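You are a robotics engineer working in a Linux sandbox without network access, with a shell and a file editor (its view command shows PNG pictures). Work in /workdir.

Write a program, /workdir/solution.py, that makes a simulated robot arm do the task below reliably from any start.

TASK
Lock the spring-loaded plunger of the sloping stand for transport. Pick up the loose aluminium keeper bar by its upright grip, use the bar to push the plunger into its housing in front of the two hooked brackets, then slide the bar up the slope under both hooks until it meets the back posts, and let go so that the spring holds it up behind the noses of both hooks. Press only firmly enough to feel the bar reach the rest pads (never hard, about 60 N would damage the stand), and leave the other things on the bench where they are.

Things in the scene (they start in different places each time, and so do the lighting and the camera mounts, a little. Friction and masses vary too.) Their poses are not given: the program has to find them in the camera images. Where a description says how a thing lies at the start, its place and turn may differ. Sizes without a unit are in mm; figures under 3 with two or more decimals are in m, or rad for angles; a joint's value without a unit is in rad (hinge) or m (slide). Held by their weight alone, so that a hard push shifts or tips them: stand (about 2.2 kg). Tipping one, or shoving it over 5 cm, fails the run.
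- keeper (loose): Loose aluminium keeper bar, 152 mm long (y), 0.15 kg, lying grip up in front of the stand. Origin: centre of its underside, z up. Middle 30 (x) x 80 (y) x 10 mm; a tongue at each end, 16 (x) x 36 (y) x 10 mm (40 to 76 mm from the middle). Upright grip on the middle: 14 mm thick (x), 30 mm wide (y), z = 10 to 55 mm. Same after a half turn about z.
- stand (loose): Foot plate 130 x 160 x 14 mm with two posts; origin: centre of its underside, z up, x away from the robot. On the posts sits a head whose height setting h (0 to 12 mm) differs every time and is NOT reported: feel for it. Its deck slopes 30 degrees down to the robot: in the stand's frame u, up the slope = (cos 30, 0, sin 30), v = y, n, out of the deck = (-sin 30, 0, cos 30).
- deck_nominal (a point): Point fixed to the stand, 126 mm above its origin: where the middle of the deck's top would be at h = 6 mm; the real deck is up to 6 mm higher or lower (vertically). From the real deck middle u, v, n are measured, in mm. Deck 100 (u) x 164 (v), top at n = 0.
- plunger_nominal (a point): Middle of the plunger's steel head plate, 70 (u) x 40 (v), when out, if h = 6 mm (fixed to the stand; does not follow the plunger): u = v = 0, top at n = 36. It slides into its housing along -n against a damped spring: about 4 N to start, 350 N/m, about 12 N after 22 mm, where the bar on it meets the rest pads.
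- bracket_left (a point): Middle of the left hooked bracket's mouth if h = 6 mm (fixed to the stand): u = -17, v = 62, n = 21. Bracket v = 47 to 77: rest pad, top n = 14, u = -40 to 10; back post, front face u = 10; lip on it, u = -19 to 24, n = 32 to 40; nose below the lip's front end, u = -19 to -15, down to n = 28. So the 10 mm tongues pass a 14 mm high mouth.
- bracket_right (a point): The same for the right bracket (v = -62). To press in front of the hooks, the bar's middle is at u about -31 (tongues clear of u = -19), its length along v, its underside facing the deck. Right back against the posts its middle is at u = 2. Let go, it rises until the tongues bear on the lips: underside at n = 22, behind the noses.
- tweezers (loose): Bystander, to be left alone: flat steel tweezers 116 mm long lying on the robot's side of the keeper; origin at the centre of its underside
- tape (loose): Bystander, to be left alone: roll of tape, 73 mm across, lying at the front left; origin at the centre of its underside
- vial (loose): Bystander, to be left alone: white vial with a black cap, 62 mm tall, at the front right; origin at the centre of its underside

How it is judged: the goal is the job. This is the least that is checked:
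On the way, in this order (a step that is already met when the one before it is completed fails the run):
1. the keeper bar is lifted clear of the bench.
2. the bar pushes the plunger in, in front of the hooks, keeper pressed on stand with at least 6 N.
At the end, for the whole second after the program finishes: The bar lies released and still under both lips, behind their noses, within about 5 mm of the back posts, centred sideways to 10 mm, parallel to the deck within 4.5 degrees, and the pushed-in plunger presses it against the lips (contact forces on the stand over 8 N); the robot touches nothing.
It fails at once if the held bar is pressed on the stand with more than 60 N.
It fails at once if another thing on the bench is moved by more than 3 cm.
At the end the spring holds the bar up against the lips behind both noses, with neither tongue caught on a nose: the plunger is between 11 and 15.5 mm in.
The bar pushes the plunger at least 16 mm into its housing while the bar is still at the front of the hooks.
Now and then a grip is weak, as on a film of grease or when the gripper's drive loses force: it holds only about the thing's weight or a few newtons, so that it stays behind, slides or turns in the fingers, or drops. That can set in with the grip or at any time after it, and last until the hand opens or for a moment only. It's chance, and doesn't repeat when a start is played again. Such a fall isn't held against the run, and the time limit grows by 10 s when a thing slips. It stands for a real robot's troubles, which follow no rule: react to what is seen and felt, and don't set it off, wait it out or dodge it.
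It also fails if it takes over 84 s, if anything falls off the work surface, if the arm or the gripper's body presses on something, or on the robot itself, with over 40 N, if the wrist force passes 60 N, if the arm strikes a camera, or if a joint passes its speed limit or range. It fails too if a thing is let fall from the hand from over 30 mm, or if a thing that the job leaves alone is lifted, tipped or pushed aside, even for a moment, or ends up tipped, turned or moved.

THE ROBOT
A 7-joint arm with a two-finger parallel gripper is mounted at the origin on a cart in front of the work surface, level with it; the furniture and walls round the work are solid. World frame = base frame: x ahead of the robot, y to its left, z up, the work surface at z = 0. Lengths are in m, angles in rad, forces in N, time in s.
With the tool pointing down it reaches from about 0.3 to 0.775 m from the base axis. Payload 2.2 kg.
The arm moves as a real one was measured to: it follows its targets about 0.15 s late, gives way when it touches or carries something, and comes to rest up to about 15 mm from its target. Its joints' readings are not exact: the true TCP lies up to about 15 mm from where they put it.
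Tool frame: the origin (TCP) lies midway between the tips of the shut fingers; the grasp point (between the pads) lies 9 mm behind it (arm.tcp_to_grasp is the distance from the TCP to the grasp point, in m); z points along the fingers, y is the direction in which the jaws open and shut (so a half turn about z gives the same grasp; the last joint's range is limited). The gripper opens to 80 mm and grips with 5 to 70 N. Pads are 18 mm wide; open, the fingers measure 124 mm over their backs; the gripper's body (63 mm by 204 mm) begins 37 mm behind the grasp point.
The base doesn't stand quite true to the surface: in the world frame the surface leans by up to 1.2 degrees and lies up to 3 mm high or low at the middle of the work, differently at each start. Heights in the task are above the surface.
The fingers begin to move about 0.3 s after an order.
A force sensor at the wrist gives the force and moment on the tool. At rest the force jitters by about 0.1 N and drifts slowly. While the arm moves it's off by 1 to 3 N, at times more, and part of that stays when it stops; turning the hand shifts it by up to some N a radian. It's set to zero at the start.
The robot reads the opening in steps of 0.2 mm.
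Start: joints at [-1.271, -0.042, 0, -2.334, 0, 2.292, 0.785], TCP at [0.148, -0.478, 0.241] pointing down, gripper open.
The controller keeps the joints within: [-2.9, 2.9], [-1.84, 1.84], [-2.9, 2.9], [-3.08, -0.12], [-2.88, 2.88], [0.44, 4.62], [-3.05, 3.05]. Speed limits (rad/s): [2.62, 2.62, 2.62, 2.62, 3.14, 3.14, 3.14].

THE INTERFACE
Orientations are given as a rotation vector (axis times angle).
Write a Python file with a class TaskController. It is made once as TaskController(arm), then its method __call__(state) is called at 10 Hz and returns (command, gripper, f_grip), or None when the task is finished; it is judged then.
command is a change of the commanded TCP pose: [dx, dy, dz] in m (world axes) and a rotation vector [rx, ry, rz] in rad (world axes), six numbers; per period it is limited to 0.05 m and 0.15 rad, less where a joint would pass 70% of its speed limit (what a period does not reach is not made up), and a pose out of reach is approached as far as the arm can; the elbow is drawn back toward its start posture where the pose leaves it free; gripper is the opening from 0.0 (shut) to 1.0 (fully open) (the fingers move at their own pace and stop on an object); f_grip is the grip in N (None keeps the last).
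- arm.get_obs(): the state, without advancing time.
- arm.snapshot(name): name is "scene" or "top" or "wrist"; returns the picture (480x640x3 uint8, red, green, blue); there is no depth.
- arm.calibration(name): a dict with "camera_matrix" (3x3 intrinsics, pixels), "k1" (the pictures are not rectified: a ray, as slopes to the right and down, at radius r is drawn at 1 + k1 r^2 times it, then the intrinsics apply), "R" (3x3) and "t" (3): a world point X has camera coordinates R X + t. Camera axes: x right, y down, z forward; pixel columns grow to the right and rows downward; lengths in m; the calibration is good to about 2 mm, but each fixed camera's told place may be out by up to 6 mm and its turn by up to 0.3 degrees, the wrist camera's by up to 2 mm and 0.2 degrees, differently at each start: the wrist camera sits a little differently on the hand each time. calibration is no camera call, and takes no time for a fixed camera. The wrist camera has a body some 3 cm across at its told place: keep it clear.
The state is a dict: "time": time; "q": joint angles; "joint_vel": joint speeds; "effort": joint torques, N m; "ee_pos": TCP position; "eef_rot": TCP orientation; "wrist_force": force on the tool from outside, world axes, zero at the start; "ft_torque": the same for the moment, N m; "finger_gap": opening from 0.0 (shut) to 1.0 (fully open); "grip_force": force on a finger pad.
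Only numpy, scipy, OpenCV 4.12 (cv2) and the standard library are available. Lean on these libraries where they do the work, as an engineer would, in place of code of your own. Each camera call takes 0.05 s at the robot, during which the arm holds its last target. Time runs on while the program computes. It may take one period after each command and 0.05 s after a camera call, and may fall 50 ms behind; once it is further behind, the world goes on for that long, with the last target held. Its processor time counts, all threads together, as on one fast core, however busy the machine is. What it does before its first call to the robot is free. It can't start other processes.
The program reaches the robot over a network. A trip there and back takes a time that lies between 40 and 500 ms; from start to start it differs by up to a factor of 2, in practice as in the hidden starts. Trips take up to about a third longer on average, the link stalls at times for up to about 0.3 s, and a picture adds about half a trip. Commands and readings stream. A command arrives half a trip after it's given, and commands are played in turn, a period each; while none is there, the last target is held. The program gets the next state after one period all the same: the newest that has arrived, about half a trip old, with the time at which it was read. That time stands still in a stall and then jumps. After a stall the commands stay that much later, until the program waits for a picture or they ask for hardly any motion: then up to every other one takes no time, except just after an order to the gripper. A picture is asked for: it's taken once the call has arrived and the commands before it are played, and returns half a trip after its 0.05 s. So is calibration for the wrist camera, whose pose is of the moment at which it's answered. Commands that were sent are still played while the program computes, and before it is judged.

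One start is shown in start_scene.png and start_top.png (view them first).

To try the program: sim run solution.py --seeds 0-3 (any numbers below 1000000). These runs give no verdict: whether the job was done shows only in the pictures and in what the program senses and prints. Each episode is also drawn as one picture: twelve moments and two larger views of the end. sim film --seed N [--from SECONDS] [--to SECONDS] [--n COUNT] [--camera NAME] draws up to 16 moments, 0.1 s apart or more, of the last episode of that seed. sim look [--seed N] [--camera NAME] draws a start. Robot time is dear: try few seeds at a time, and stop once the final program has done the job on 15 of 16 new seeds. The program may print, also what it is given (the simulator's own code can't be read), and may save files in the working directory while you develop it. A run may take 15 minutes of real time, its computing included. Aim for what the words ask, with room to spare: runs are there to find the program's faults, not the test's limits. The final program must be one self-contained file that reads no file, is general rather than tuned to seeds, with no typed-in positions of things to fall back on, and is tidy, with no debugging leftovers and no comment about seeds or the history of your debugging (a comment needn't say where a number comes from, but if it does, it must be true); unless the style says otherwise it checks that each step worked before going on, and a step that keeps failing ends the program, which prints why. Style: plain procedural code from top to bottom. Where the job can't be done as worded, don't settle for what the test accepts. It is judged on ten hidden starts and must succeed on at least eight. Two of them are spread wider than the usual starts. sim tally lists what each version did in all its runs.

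View /workdir/start_scene.png

View /workdir/start_top.png

```bash
cd /workdir; ls -la; sim --help; sim run --help; sim look --help; sim film --help; nproc; python3 -V
```

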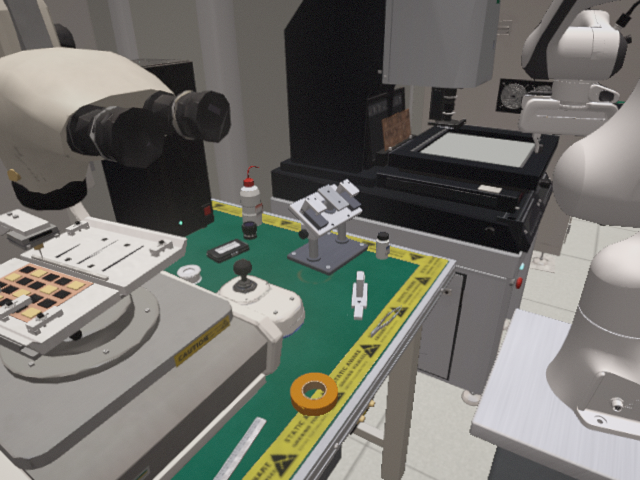

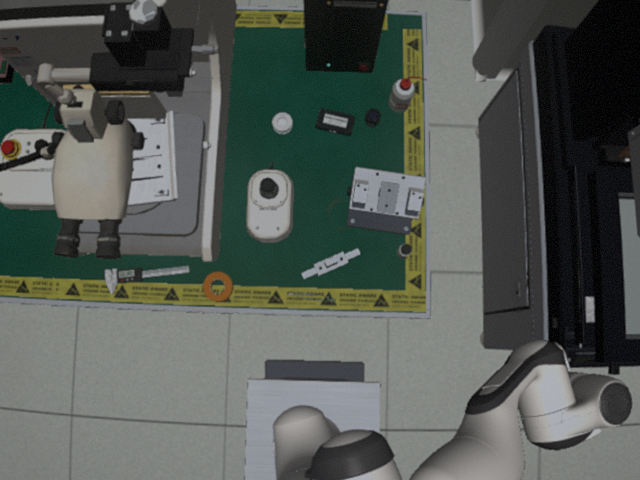

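```text
total 960
drwxr-xr-x  3 agent agent   4096 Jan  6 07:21 .
drwxr-xr-x 23 root  root    4096 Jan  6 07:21 ..
drwxr-xr-x  2 agent agent   4096 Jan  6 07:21 pics
-rw-r--r--  1 agent agent 475849 Jan  1  1970 start_scene.png
-rw-r--r--  1 agent agent 490181 Jan  1  1970 start_top.png
usage: sim [-h] {run,look,film,tally} ...

positional arguments:
  {run,look,film,tally}

options:
  -h, --help            show this help message and exit
usage: sim run [-h] [--seeds SEEDS] [--film] program

positional arguments:
  program

options:
  -h, --help     show this help message and exit
  --seeds SEEDS
  --film
usage: sim look [-h] [--seed SEED] [--camera CAMERA]

options:
  -h, --help       show this help message and exit
  --seed SEED
  --camera CAMERA
usage: sim film [-h] [--seed SEED] [--from START] [--to STOP] [--n N]
                [--camera CAMERA]

options:
  -h, --help       show this help message and exit
  --seed SEED
  --from START
  --to STOP
  --n N
  --camera CAMERA
4
Python 3.13.15
```

```bash
cd /workdir; ls pics; for s in 0 1 2 3 4 5; do sim look --seed $s --camera top; done; sim look --seed 0 --camera wrist; sim look --seed 0; ls pics; sim tally; python3 -c "import matplotlib, PIL"
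```

```text
picture: /workdir/pics/look_1.png
picture: /workdir/pics/look_2.png
picture: /workdir/pics/look_3.png
picture: /workdir/pics/look_4.png
picture: /workdir/pics/look_5.png
picture: /workdir/pics/look_6.png
picture: /workdir/pics/look_7.png
picture: /workdir/pics/look_8.png
look_1.png
look_2.png
look_3.png
look_4.png
look_5.png
look_6.png
look_7.png
look_8.png
no runs yet
Traceback (most recent call last):
  File "<string>", line 1, in <module>
    import matplotlib, PIL
ModuleNotFoundError: No module named 'matplotlib'
```

```bash
cd /workdir; python3 -c "
import cv2,numpy as np
ims=[cv2.imread(f'pics/look_{i}.png') for i in range(1,9)]
print([i.shape for i in ims])
c=[cv2.resize(i[100:340,190:470],None,fx=2.3,fy=2.3,interpolation=cv2.INTER_CUBIC) for i in ims[:6]]
cv2.imwrite('m.png',np.vstack([np.hstack(c[:3]),np.hstack(c[3:])]))
"
```

View /workdir/m.png

View /workdir/pics/look_7.png

```text
[(480, 640, 3), (480, 640, 3), (480, 640, 3), (480, 640, 3), (480, 640, 3), (480, 640, 3), (480, 640, 3), (480, 640, 3)]
```

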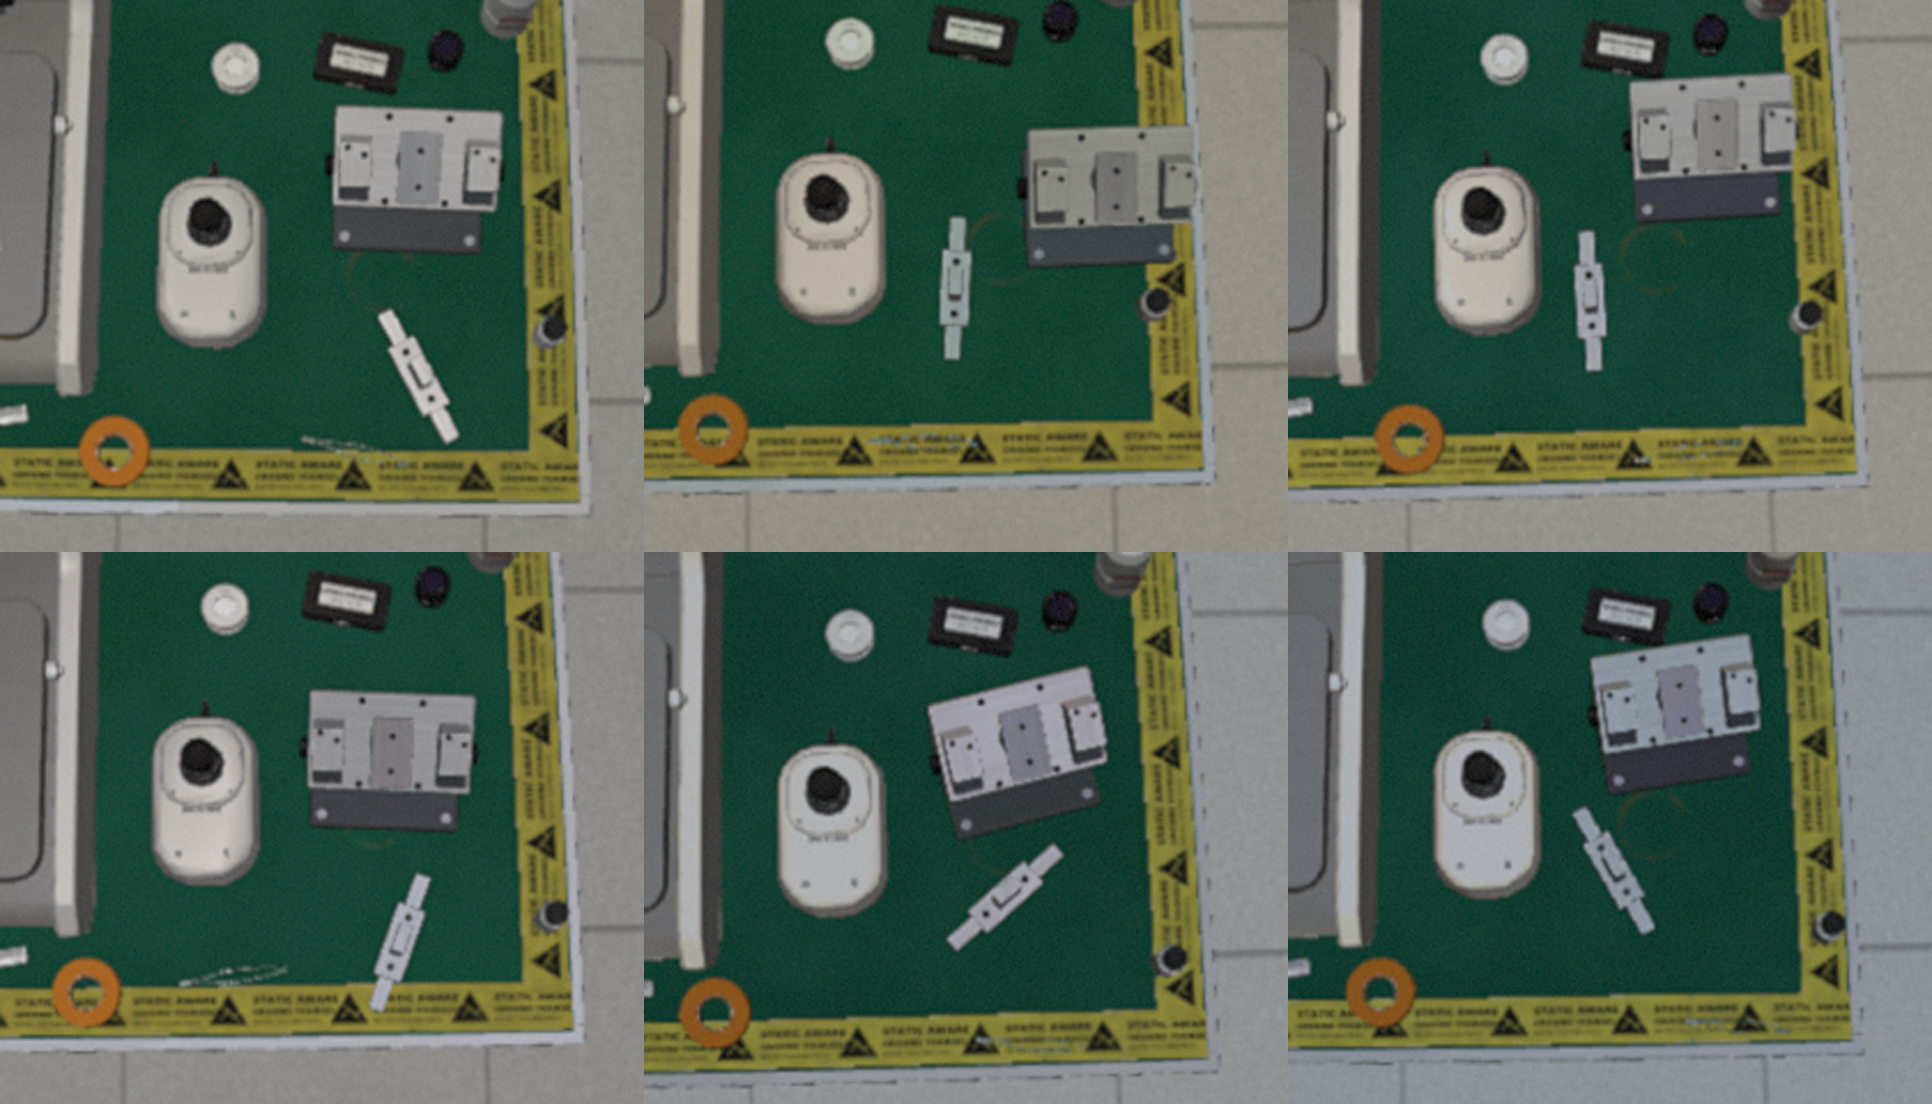

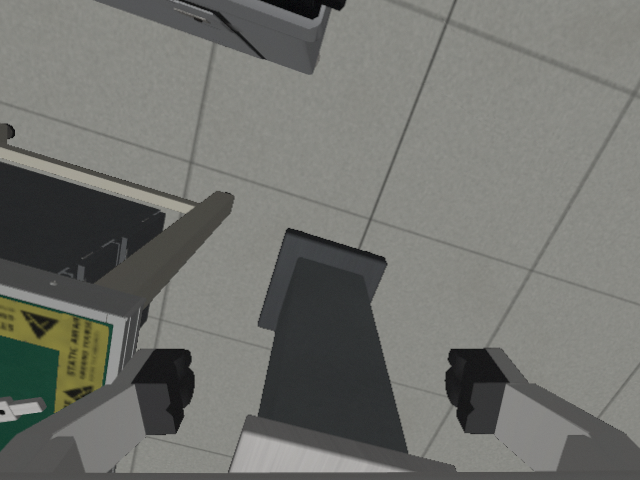

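```bash
cd /workdir; mkdir -p d; cat > p0.py <<'E'
import numpy as np, cv2, pickle
np.set_printoptions(precision=4,suppress=True)
class TaskController:
    def __init__(s,arm):
        s.arm=arm; s.n=0
        print([a for a in dir(arm) if not a.startswith('_')], arm.tcp_to_grasp)
        print(arm.get_obs())
        D={}
        for c in ['top','scene','wrist']:
            D[c]=(arm.snapshot(c),arm.calibration(c)); print(c,D[c][1],-np.array(D[c][1]['R']).T@D[c][1]['t'], arm.get_obs()['time'])
        D['obs']=arm.get_obs()
        pickle.dump(D,open('d/p0.pkl','wb'))
    def __call__(s,st):
        s.n+=1; print(st['time'])
        if s.n>5: return None
        return np.zeros(6),1.0,None
E
sim run p0.py --seeds 0
```

```text
seed 0: ran (3.52 s)
  peaks (forces smoothed over 0.04 s; joint_speed as a share of its limit): {'wrist_N': 0.04, 'joint_speed': 0.0}
  printed:
    ['IKError', 'calibration', 'get_obs', 'snapshot', 'tcp_to_grasp'] 0.0088
    {'time': 0.0, 'q': array([-1.2711, -0.0395,  0.0001, -2.3336, -0.    ,  2.2924,  0.7854]), 'joint_vel': array([-0.0011, -0.0004, -0.0009,  0.0005,  0.0003,  0.0022,  0.0004]), 'effort': array([ -0.1068, -27.0384,  -0.105 ,  20.9983,   0.4683,   2.353 ,
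            -0.0304]), 'ee_pos': array([ 0.1477, -0.4777,  0.2403]), 'eef_rot': array([-2.5274,  1.8642,  0.0022]), 'wrist_force': array([0., 0., 0.]), 'ft_torque': array([-0.0014, -0.0009, -0.0021]), 'grip_force': 0.0, 'finger_gap': 0.9993167701863354}
    top {'camera_matrix': array([[581.684 ,   0.    , 323.506 ],
           [  0.    , 581.684 , 230.3127],
           [  0.    ,   0.    ,   1.    ]]), 'k1': -0.1762102308335437, 'R': array([[ 0.0026, -1.    , -0.0087],
           [-0.9834, -0.001 , -0.1813],
           [ 0.1813,  0.0091, -0.9834]]), 't': array([0.0176, 0.5292, 1.3368])} [0.2781 0.0059 1.4107] 0.2667
    scene {'camera_matrix': array([[436.0514,   0.    , 319.5468],
           [  0.    , 436.0514, 242.1512],
           [  0.    ,   0.    ,   1.    ]]), 'k1': -0.05824295109220538, 'R': array([[-0.8498, -0.5264, -0.0282],
           [-0.2267,  0.4133, -0.8819],
           [ 0.4759, -0.743 , -0.4706]]), 't': array([0.4073, 0.2158, 0.6494])} [0.086  0.6078 0.5075] 0.7667
    wrist {'camera_matrix': array([[354.2172,   0.    , 318.0993],
           [  0.    , 354.2172, 241.2722],
           [  0.    ,   0.    ,   1.    ]]), 'k1': -0.0056016195547739156, 'R': array([[-0.9555, -0.295 , -0.0013],
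           [-0.2776,  0.8975,  0.3428],
           [-0.1   ,  0.3279, -0.9394]]), 't': array([-0.0002,  0.4262,  0.509 ])} [ 0.169  -0.5495  0.3321] 1.4333
    1.4333
    1.525
    1.6167
    1.7167
    1.8333
    1.9083
seed 0 drawn, picture: /workdir/pics/film_1_0.png
1 run
```

```bash
cd /workdir; cat > p1.py <<'E'
import numpy as np, cv2, pickle
from scipy.spatial.transform import Rotation as Rot
np.set_printoptions(precision=4,suppress=True,linewidth=200)
def ray(cal,px,z):
    s=cv2.undistortPoints(np.array([[px]],float),cal['camera_matrix'],np.array([cal['k1'],0,0,0]))[0,0]
    d=cal['R'].T@np.r_[s,1]; c=-cal['R'].T@cal['t']; return c+d*(z-c[2])/d[2]
def down(yaw): return Rot.from_euler('z',yaw)*Rot.from_euler('x',np.pi)
class TaskController:
    def __init__(s,arm):
        s.arm=arm; s.g=s.run(); s.log=[]; s.pics=[]
    def __call__(s,st):
        s.st=st
        r=next(s.g,None)
        s.log.append((st,s.p.copy(),s.R.as_rotvec()))
        if r is None: pickle.dump((s.log,s.pics),open('d/p1.pkl','wb'))
        return r
    def move(s,p,R,T,wait=8):
        p0,R0=s.p.copy(),s.R; w=(R*R0.inv()).as_rotvec(); n=int(T*10); a0=0
        for i in range(1,n+1):
            a=i/n; a=a*a*(3-2*a); d=a-a0; a0=a
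            s.p=p0+a*(p-p0); s.R=Rot.from_rotvec(w*a)*R0
            yield np.r_[d*(p-p0),d*w],s.grip,70
        for i in range(wait): yield np.zeros(6),s.grip,70
        print(round(s.st['time'],2),'err',(s.st['ee_pos']-s.p)*1e3,np.degrees((Rot.from_rotvec(s.st['eef_rot'])*s.R.inv()).as_rotvec()),s.st['wrist_force'],s.st['q'])
    def snap(s):
        im=s.arm.snapshot('wrist'); c=s.arm.calibration('wrist'); o=s.arm.get_obs()
        s.pics.append((im,c,o)); cv2.imwrite(f'd/w{len(s.pics)}.png',im[...,::-1])
        Re=Rot.from_rotvec(o['eef_rot']).as_matrix()
        print('  cam in tool',Re.T@(-c['R'].T@c['t']-o['ee_pos']),np.degrees(Rot.from_matrix(Re.T@c['R'].T).as_rotvec()))
    def run(s):
        s.p=s.st['ee_pos'].copy(); s.R=Rot.from_rotvec(s.st['eef_rot']); s.grip=1.0
        c=s.arm.calibration('top')
        k=ray(c,(371.7,263.5),.01); d=ray(c,(371.3,169.6),.126)
        a=ray(c,(190+385/2.3,100+313/2.3),.01)-ray(c,(190+450/2.3,100+438/2.3),.01)
        ky=np.arctan2(a[1],a[0]); print(k,d,ky)
        yield from s.move(np.r_[k[:2],.26],down(0),3); s.snap()
        sl=Rot.from_euler('y',-np.pi/6); n=sl.apply([0,0,1]); u=sl.apply([1,0,0])
        yield from s.move(d+n*.14-u*.03,sl*down(0),2); s.snap()
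        yield from s.move(d+n*.14-u*.03,sl*down(-np.pi/2),2); s.snap()
        yield from s.move(d+n*.08-u*.03,sl*down(-np.pi/2),1); s.snap()
        yield from s.move(d+n*.14-u*.03,sl*down(-np.pi/2),1,0)
        yield from s.move(np.r_[k[:2],.22],down(ky),2.5,0)
        yield from s.move(np.r_[k[:2],.11],down(ky),1.5); s.snap()
        p=s.p.copy()
        for j in range(3):
            for sg in (1,-1):
                e=np.zeros(3); e[j]=sg*.012
                for i in range(12): yield from s.move(s.p+e/12,s.R,.1,0) if 0 else s.step(e/12)
                yield from s.move(s.p,s.R,.1,6)
    def step(s,d):
        s.p=s.p+d; yield np.r_[d,0,0,0],s.grip,70
E
sim run p1.py --seeds 0; python3 -c "
import cv2,numpy as np
c=[cv2.imread(f'd/w{i}.png') for i in range(1,6)]; c.append(c[0]*0)
cv2.imwrite('m.png',np.vstack([np.hstack(c[:3]),np.hstack(c[3:])]))"
```

View /workdir/m.png

```text
seed 0: ran (33.52 s)
  peaks (forces smoothed over 0.04 s; joint_speed as a share of its limit): {'wrist_N': 0.71, 'joint_speed': 0.37}
  printed:
    [ 0.4545 -0.0983  0.01  ] [ 0.6567 -0.0916  0.126 ] 0.46861332618530743
    3.66 err [-0.1632  0.9389 -0.9279] [-0.1147 -1.4371 -1.078 ] [-1.3977 -0.4823 -0.3348] [-0.4846 -0.19    0.2698 -2.449   0.0713  2.2895  0.5391]
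      cam in tool [ 0.0747  0.0008 -0.0919] [-15.593  -15.7106  89.0125]
    7.22 err [-5.3225  1.4514 -0.9094] [ 0.4628  1.1054 -0.139 ] [-1.2607 -0.3212 -0.4992] [-0.2505  0.0279  0.129  -2.4776  0.4254  2.9927  0.262 ]
      cam in tool [ 0.0747  0.0008 -0.0919] [-15.593  -15.7105  89.0124]
    10.73 err [-5.5191  0.73   -1.0611] [-0.5621  1.0551  1.631 ] [0.1503 0.032  0.129 ] [-0.15    0.0281  0.0289 -2.4772  0.4397  2.9927  1.7847]
      cam in tool [ 0.0747  0.0008 -0.0919] [-15.5931 -15.7104  89.0124]
    13.27 err [-4.6576  2.2013 -1.8327] [ 0.6671  1.1984 -0.1302] [ 0.0176 -0.0171  0.1648] [-0.2307  0.2264  0.1409 -2.3737  0.5371  3.0903  1.7303]
      cam in tool [ 0.0747  0.0008 -0.0919] [-15.5925 -15.7102  89.0131]
    14.96 err [ 22.0171  -1.8944 -25.5139] [-0.7469 -0.803   0.5458] [-0.2048 -0.2843  0.6274] [-0.273   0.1561  0.1704 -2.4057  0.4827  3.089   1.7559]
    17.48 err [14.5945  1.3399 -2.8093] [  3.2126  -2.522  -12.4769] [-0.3522  0.0277 -0.9803] [-0.2775 -0.0751  0.0587 -2.4561  0.0978  2.4164  0.2437]
    19.77 err [-2.111   1.7488  0.2458] [ 0.7528  0.8993 -0.9728] [-1.156  -0.7068  0.1556] [-0.2472  0.1475  0.0344 -2.514   0.0097  2.6434  0.1121]
      cam in tool [ 0.0747  0.0008 -0.0919] [-15.593  -15.7107  89.0124]
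    22.42 err [-4.0162  1.9093  1.4198] [ 0.5788  0.2812 -0.6743] [-1.3533 -0.7371 -0.0632] [-0.2341  0.1631  0.0265 -2.4895  0.0097  2.6456  0.1121]
    24.3 err [ 1.5135  0.7705 -2.5243] [ 0.6567  0.9482 -0.9489] [-0.9029 -0.9325 -0.1743] [-0.2326  0.1631  0.0201 -2.5011  0.0097  2.6456  0.1121]
    26.19 err [ 1.7548 -0.3648 -3.4607] [0.6779 1.1337 0.3684] [-1.301  -1.0043  0.1409] [-0.2094  0.1622  0.0199 -2.5051  0.0097  2.6456  0.1121]
    28.11 err [ 0.1175  2.2692 -3.3473] [ 0.5014  1.1011 -0.7192] [-1.3328 -0.7211 -0.0648] [-0.2094  0.1621  0.0007 -2.5052  0.0097  2.6467  0.1121]
    29.99 err [ 5.2925  1.1691 -4.0892] [ 0.2231 -0.2499 -0.7159] [-1.2309 -0.4724 -0.1831] [-0.2094  0.138   0.0007 -2.5052  0.0097  2.6467  0.1121]
    31.82 err [-1.1173  2.5274  1.2832] [ 0.4169  0.6925 -0.7181] [-1.0593 -0.8046  0.1711] [-0.2094  0.1452  0.0007 -2.5148  0.0097  2.6467  0.1121]
seed 0 drawn, picture: /workdir/pics/film_2_0.png
1 run
```

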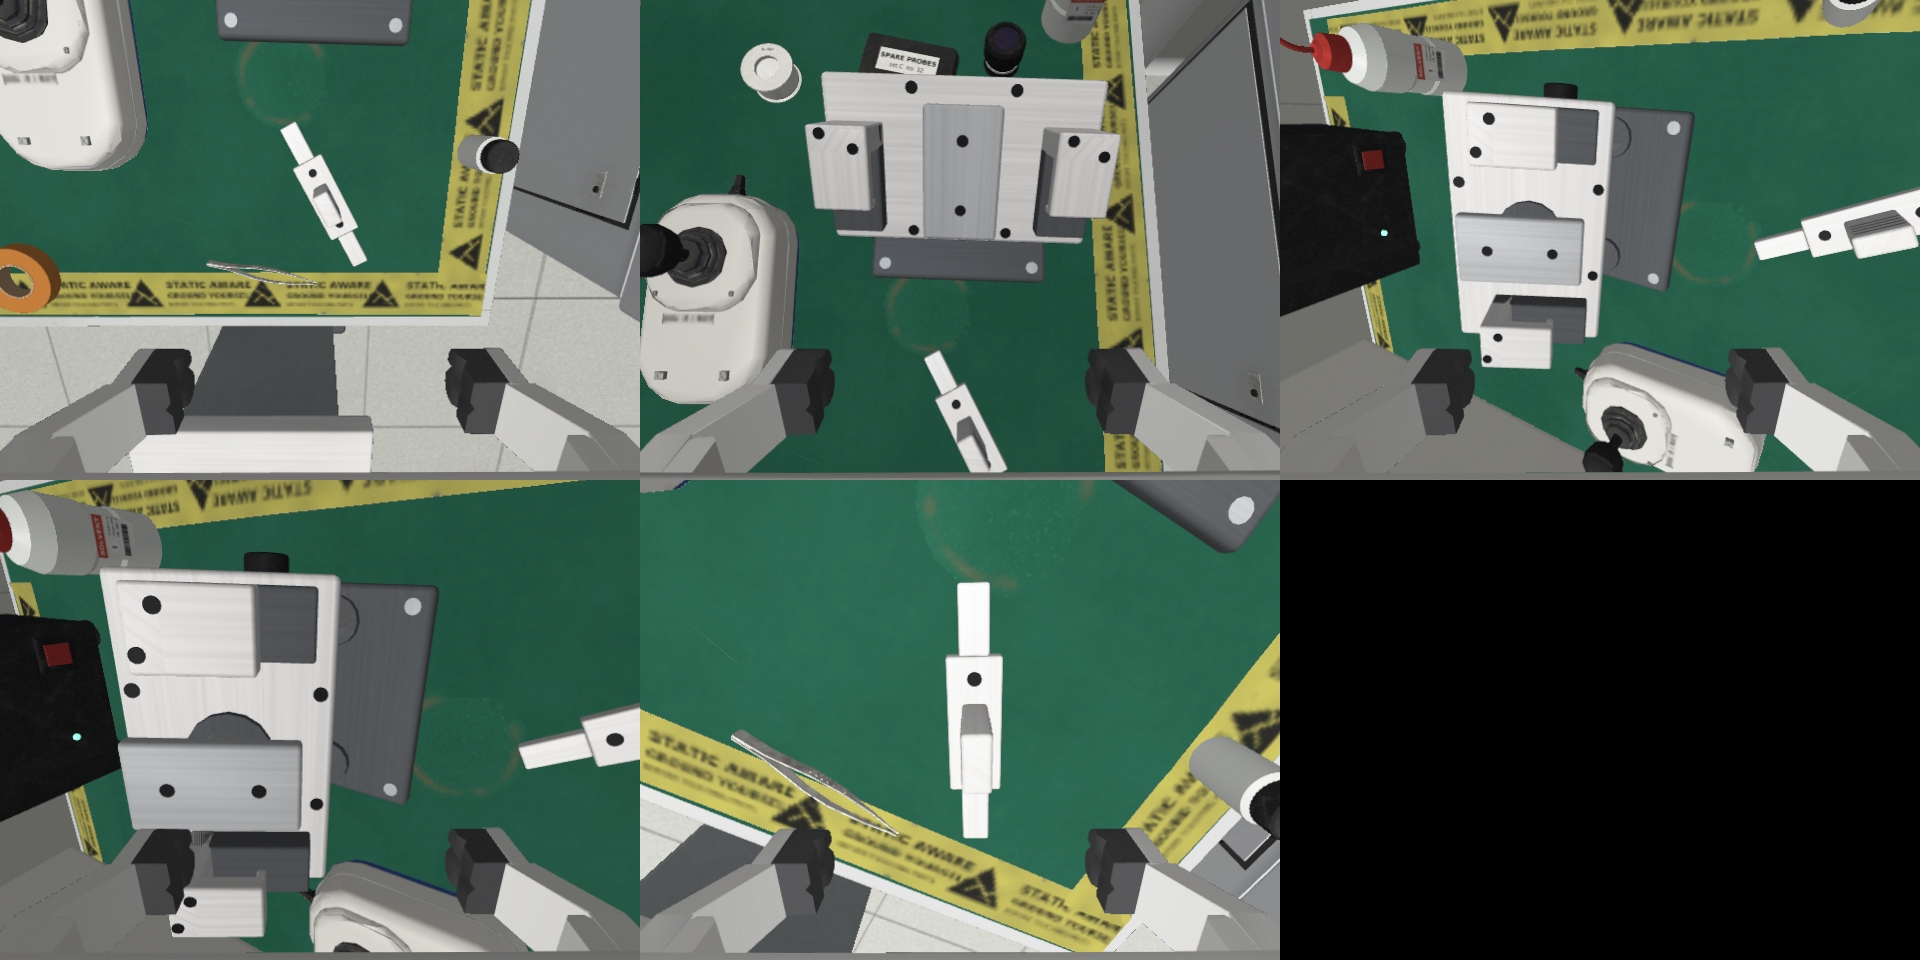

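```bash
cd /workdir; cat > kin.py <<'E'
import numpy as np
from scipy.spatial.transform import Rotation as Rot
DH=[(0,.333,0),(0,0,-1),(0,.316,1),(.0825,0,1),(-.0825,.384,-1),(0,0,1),(.088,0,1)]
def fk(q,L=.107+.1122):
    T=np.eye(4); Z=[];P=[]
    for (a,d,al),t in zip(DH,q):
        ca,sa=(1,0) if al==0 else (0,al); c,s=np.cos(t),np.sin(t)
        T=T@np.array([[c,-s,0,a],[s*ca,c*ca,-sa,-sa*d],[s*sa,c*sa,ca,ca*d],[0,0,0,1]])
        Z.append(T[:3,2]);P.append(T[:3,3])
    p=T[:3,3]+T[:3,2]*L; R=T[:3,:3]@Rot.from_euler('z',-np.pi/4).as_matrix()
    J=np.array([np.r_[np.cross(z,p-o),z] for z,o in zip(Z,P)]).T
    return p,R,J
E
cat > plot.py <<'E'
import numpy as np,cv2
def plot(t,panels,fn,W=1800,H=200):
    out=[]
    for name,Y in panels:
        Y=np.array(Y,float).reshape(len(t),-1); im=np.full((H,W,3),255,np.uint8)
        lo,hi=np.nanmin(Y),np.nanmax(Y); hi+=1e-9
        fx=lambda x:(x-t[0])/(t[-1]-t[0])*(W-70)+60; fy=lambda y:H-8-(y-lo)/(hi-lo)*(H-16)
        st=10**np.floor(np.log10((hi-lo)/2.5)); st*= 1 if (hi-lo)/st<8 else 2 if (hi-lo)/st<14 else 5
        for y in np.arange(np.ceil(lo/st)*st,hi,st):
            cv2.line(im,(60,int(fy(y))),(W,int(fy(y))),(225,)*3); cv2.putText(im,f'{y:.3g}',(2,int(fy(y))+4),0,.4,(0,0,0))
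        for x in range(int(t[0])+1,int(t[-1])+1):
            cv2.line(im,(int(fx(x)),0),(int(fx(x)),H),(225,)*3); cv2.putText(im,str(x),(int(fx(x)),H-2),0,.35,(0,0,0))
        for j in range(Y.shape[1]):
            cv2.polylines(im,[np.int32(np.c_[fx(np.array(t)),fy(Y[:,j])])],False,[(0,0,220),(0,160,0),(220,0,0),(0,0,0),(200,0,200),(0,160,200),(160,160,0)][j%7],1,cv2.LINE_AA)
        cv2.putText(im,name,(70,14),0,.5,(0,0,0)); cv2.line(im,(0,H-1),(W,H-1),(0,0,0)); out.append(im)
    cv2.imwrite(fn,np.vstack(out))
E
cat > a1.py <<'E'
import pickle,numpy as np
from kin import *
from plot import plot
np.set_printoptions(precision=4,suppress=True,linewidth=200)
log,pics=pickle.load(open('d/p1.pkl','rb'))
for i in (0,100,200):
    st=log[i][0]; p,R,J=fk(st['q']); print(R.T@(p-st['ee_pos']),(Rot.from_matrix(R)*Rot.from_rotvec(st['eef_rot']).inv()).as_rotvec())
t=[l[0]['time'] for l in log]; E=[];Q=[];N=[]
for st,p,r in log:
    pp,R,J=fk(st['q']); e=np.r_[p-st['ee_pos'],(Rot.from_rotvec(r)*Rot.from_rotvec(st['eef_rot']).inv()).as_rotvec()]
    E.append(np.linalg.pinv(J)@e); Q.append(st['q'])
E=np.array(E);Q=np.array(Q); ef=np.array([l[0]['effort'] for l in log])
k=np.array(t)>19.3; t=np.array(t)[k]
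plot(t,[(f'q{j+1} mrad actual,target',np.c_[Q[k,j]-Q[k,j][0],Q[k,j]+E[k,j]-Q[k,j][0]]*1e3) for j in range(7)]+[('eff',ef[k]-ef[k][0])],'m.png',H=160)
print(np.diff([l[0]['time'] for l in log])[:80])
E
python3 a1.py
cat > a2.py <<'E'
import pickle,numpy as np,cv2
log,pics=pickle.load(open('d/p1.pkl','rb'))
cv2.imwrite('m2.png',np.hstack([cv2.resize(pics[1][0][50:300,150:500,::-1],None,fx=3,fy=3,interpolation=cv2.INTER_CUBIC),cv2.resize(pics[3][0][70:320,80:380,::-1],None,fx=3,fy=3,interpolation=cv2.INTER_CUBIC)]))
E
python3 a2.py
```

View /workdir/m.png

View /workdir/m2.png

```text
[ 0.  0. -0.] [ 0. -0.  0.]
[ 0. -0. -0.] [-0. -0.  0.]
[-0.  0.  0.] [ 0. -0.  0.]
[0.     0.075  0.0917 0.0916 0.1167 0.1083 0.0834 0.0833 0.1333 0.0834 0.1083 0.1083 0.075  0.125  0.075  0.1167 0.1083 0.0917 0.0917 0.1083 0.075  0.1083 0.0834 0.125  0.1083 0.0917 0.1083 0.0917
 0.1    0.0833 0.1333 0.1    0.0917 0.1    0.1    0.1    0.1083 0.075  0.8584 0.0833 0.1167 0.075  0.1083 0.1083 0.1084 0.0916 0.1    0.1084 0.1    0.0916 0.1    0.0667 0.1417 0.0916 0.0917 0.1167
 0.0833 0.1167 0.0833 0.1167 0.075  0.1166 0.0917 0.1083 0.0834 0.125  0.825  0.0583 0.125  0.1083 0.1    0.075  0.1167 0.0917 0.125  0.0833 0.1167 0.075  0.125  0.0833]
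```

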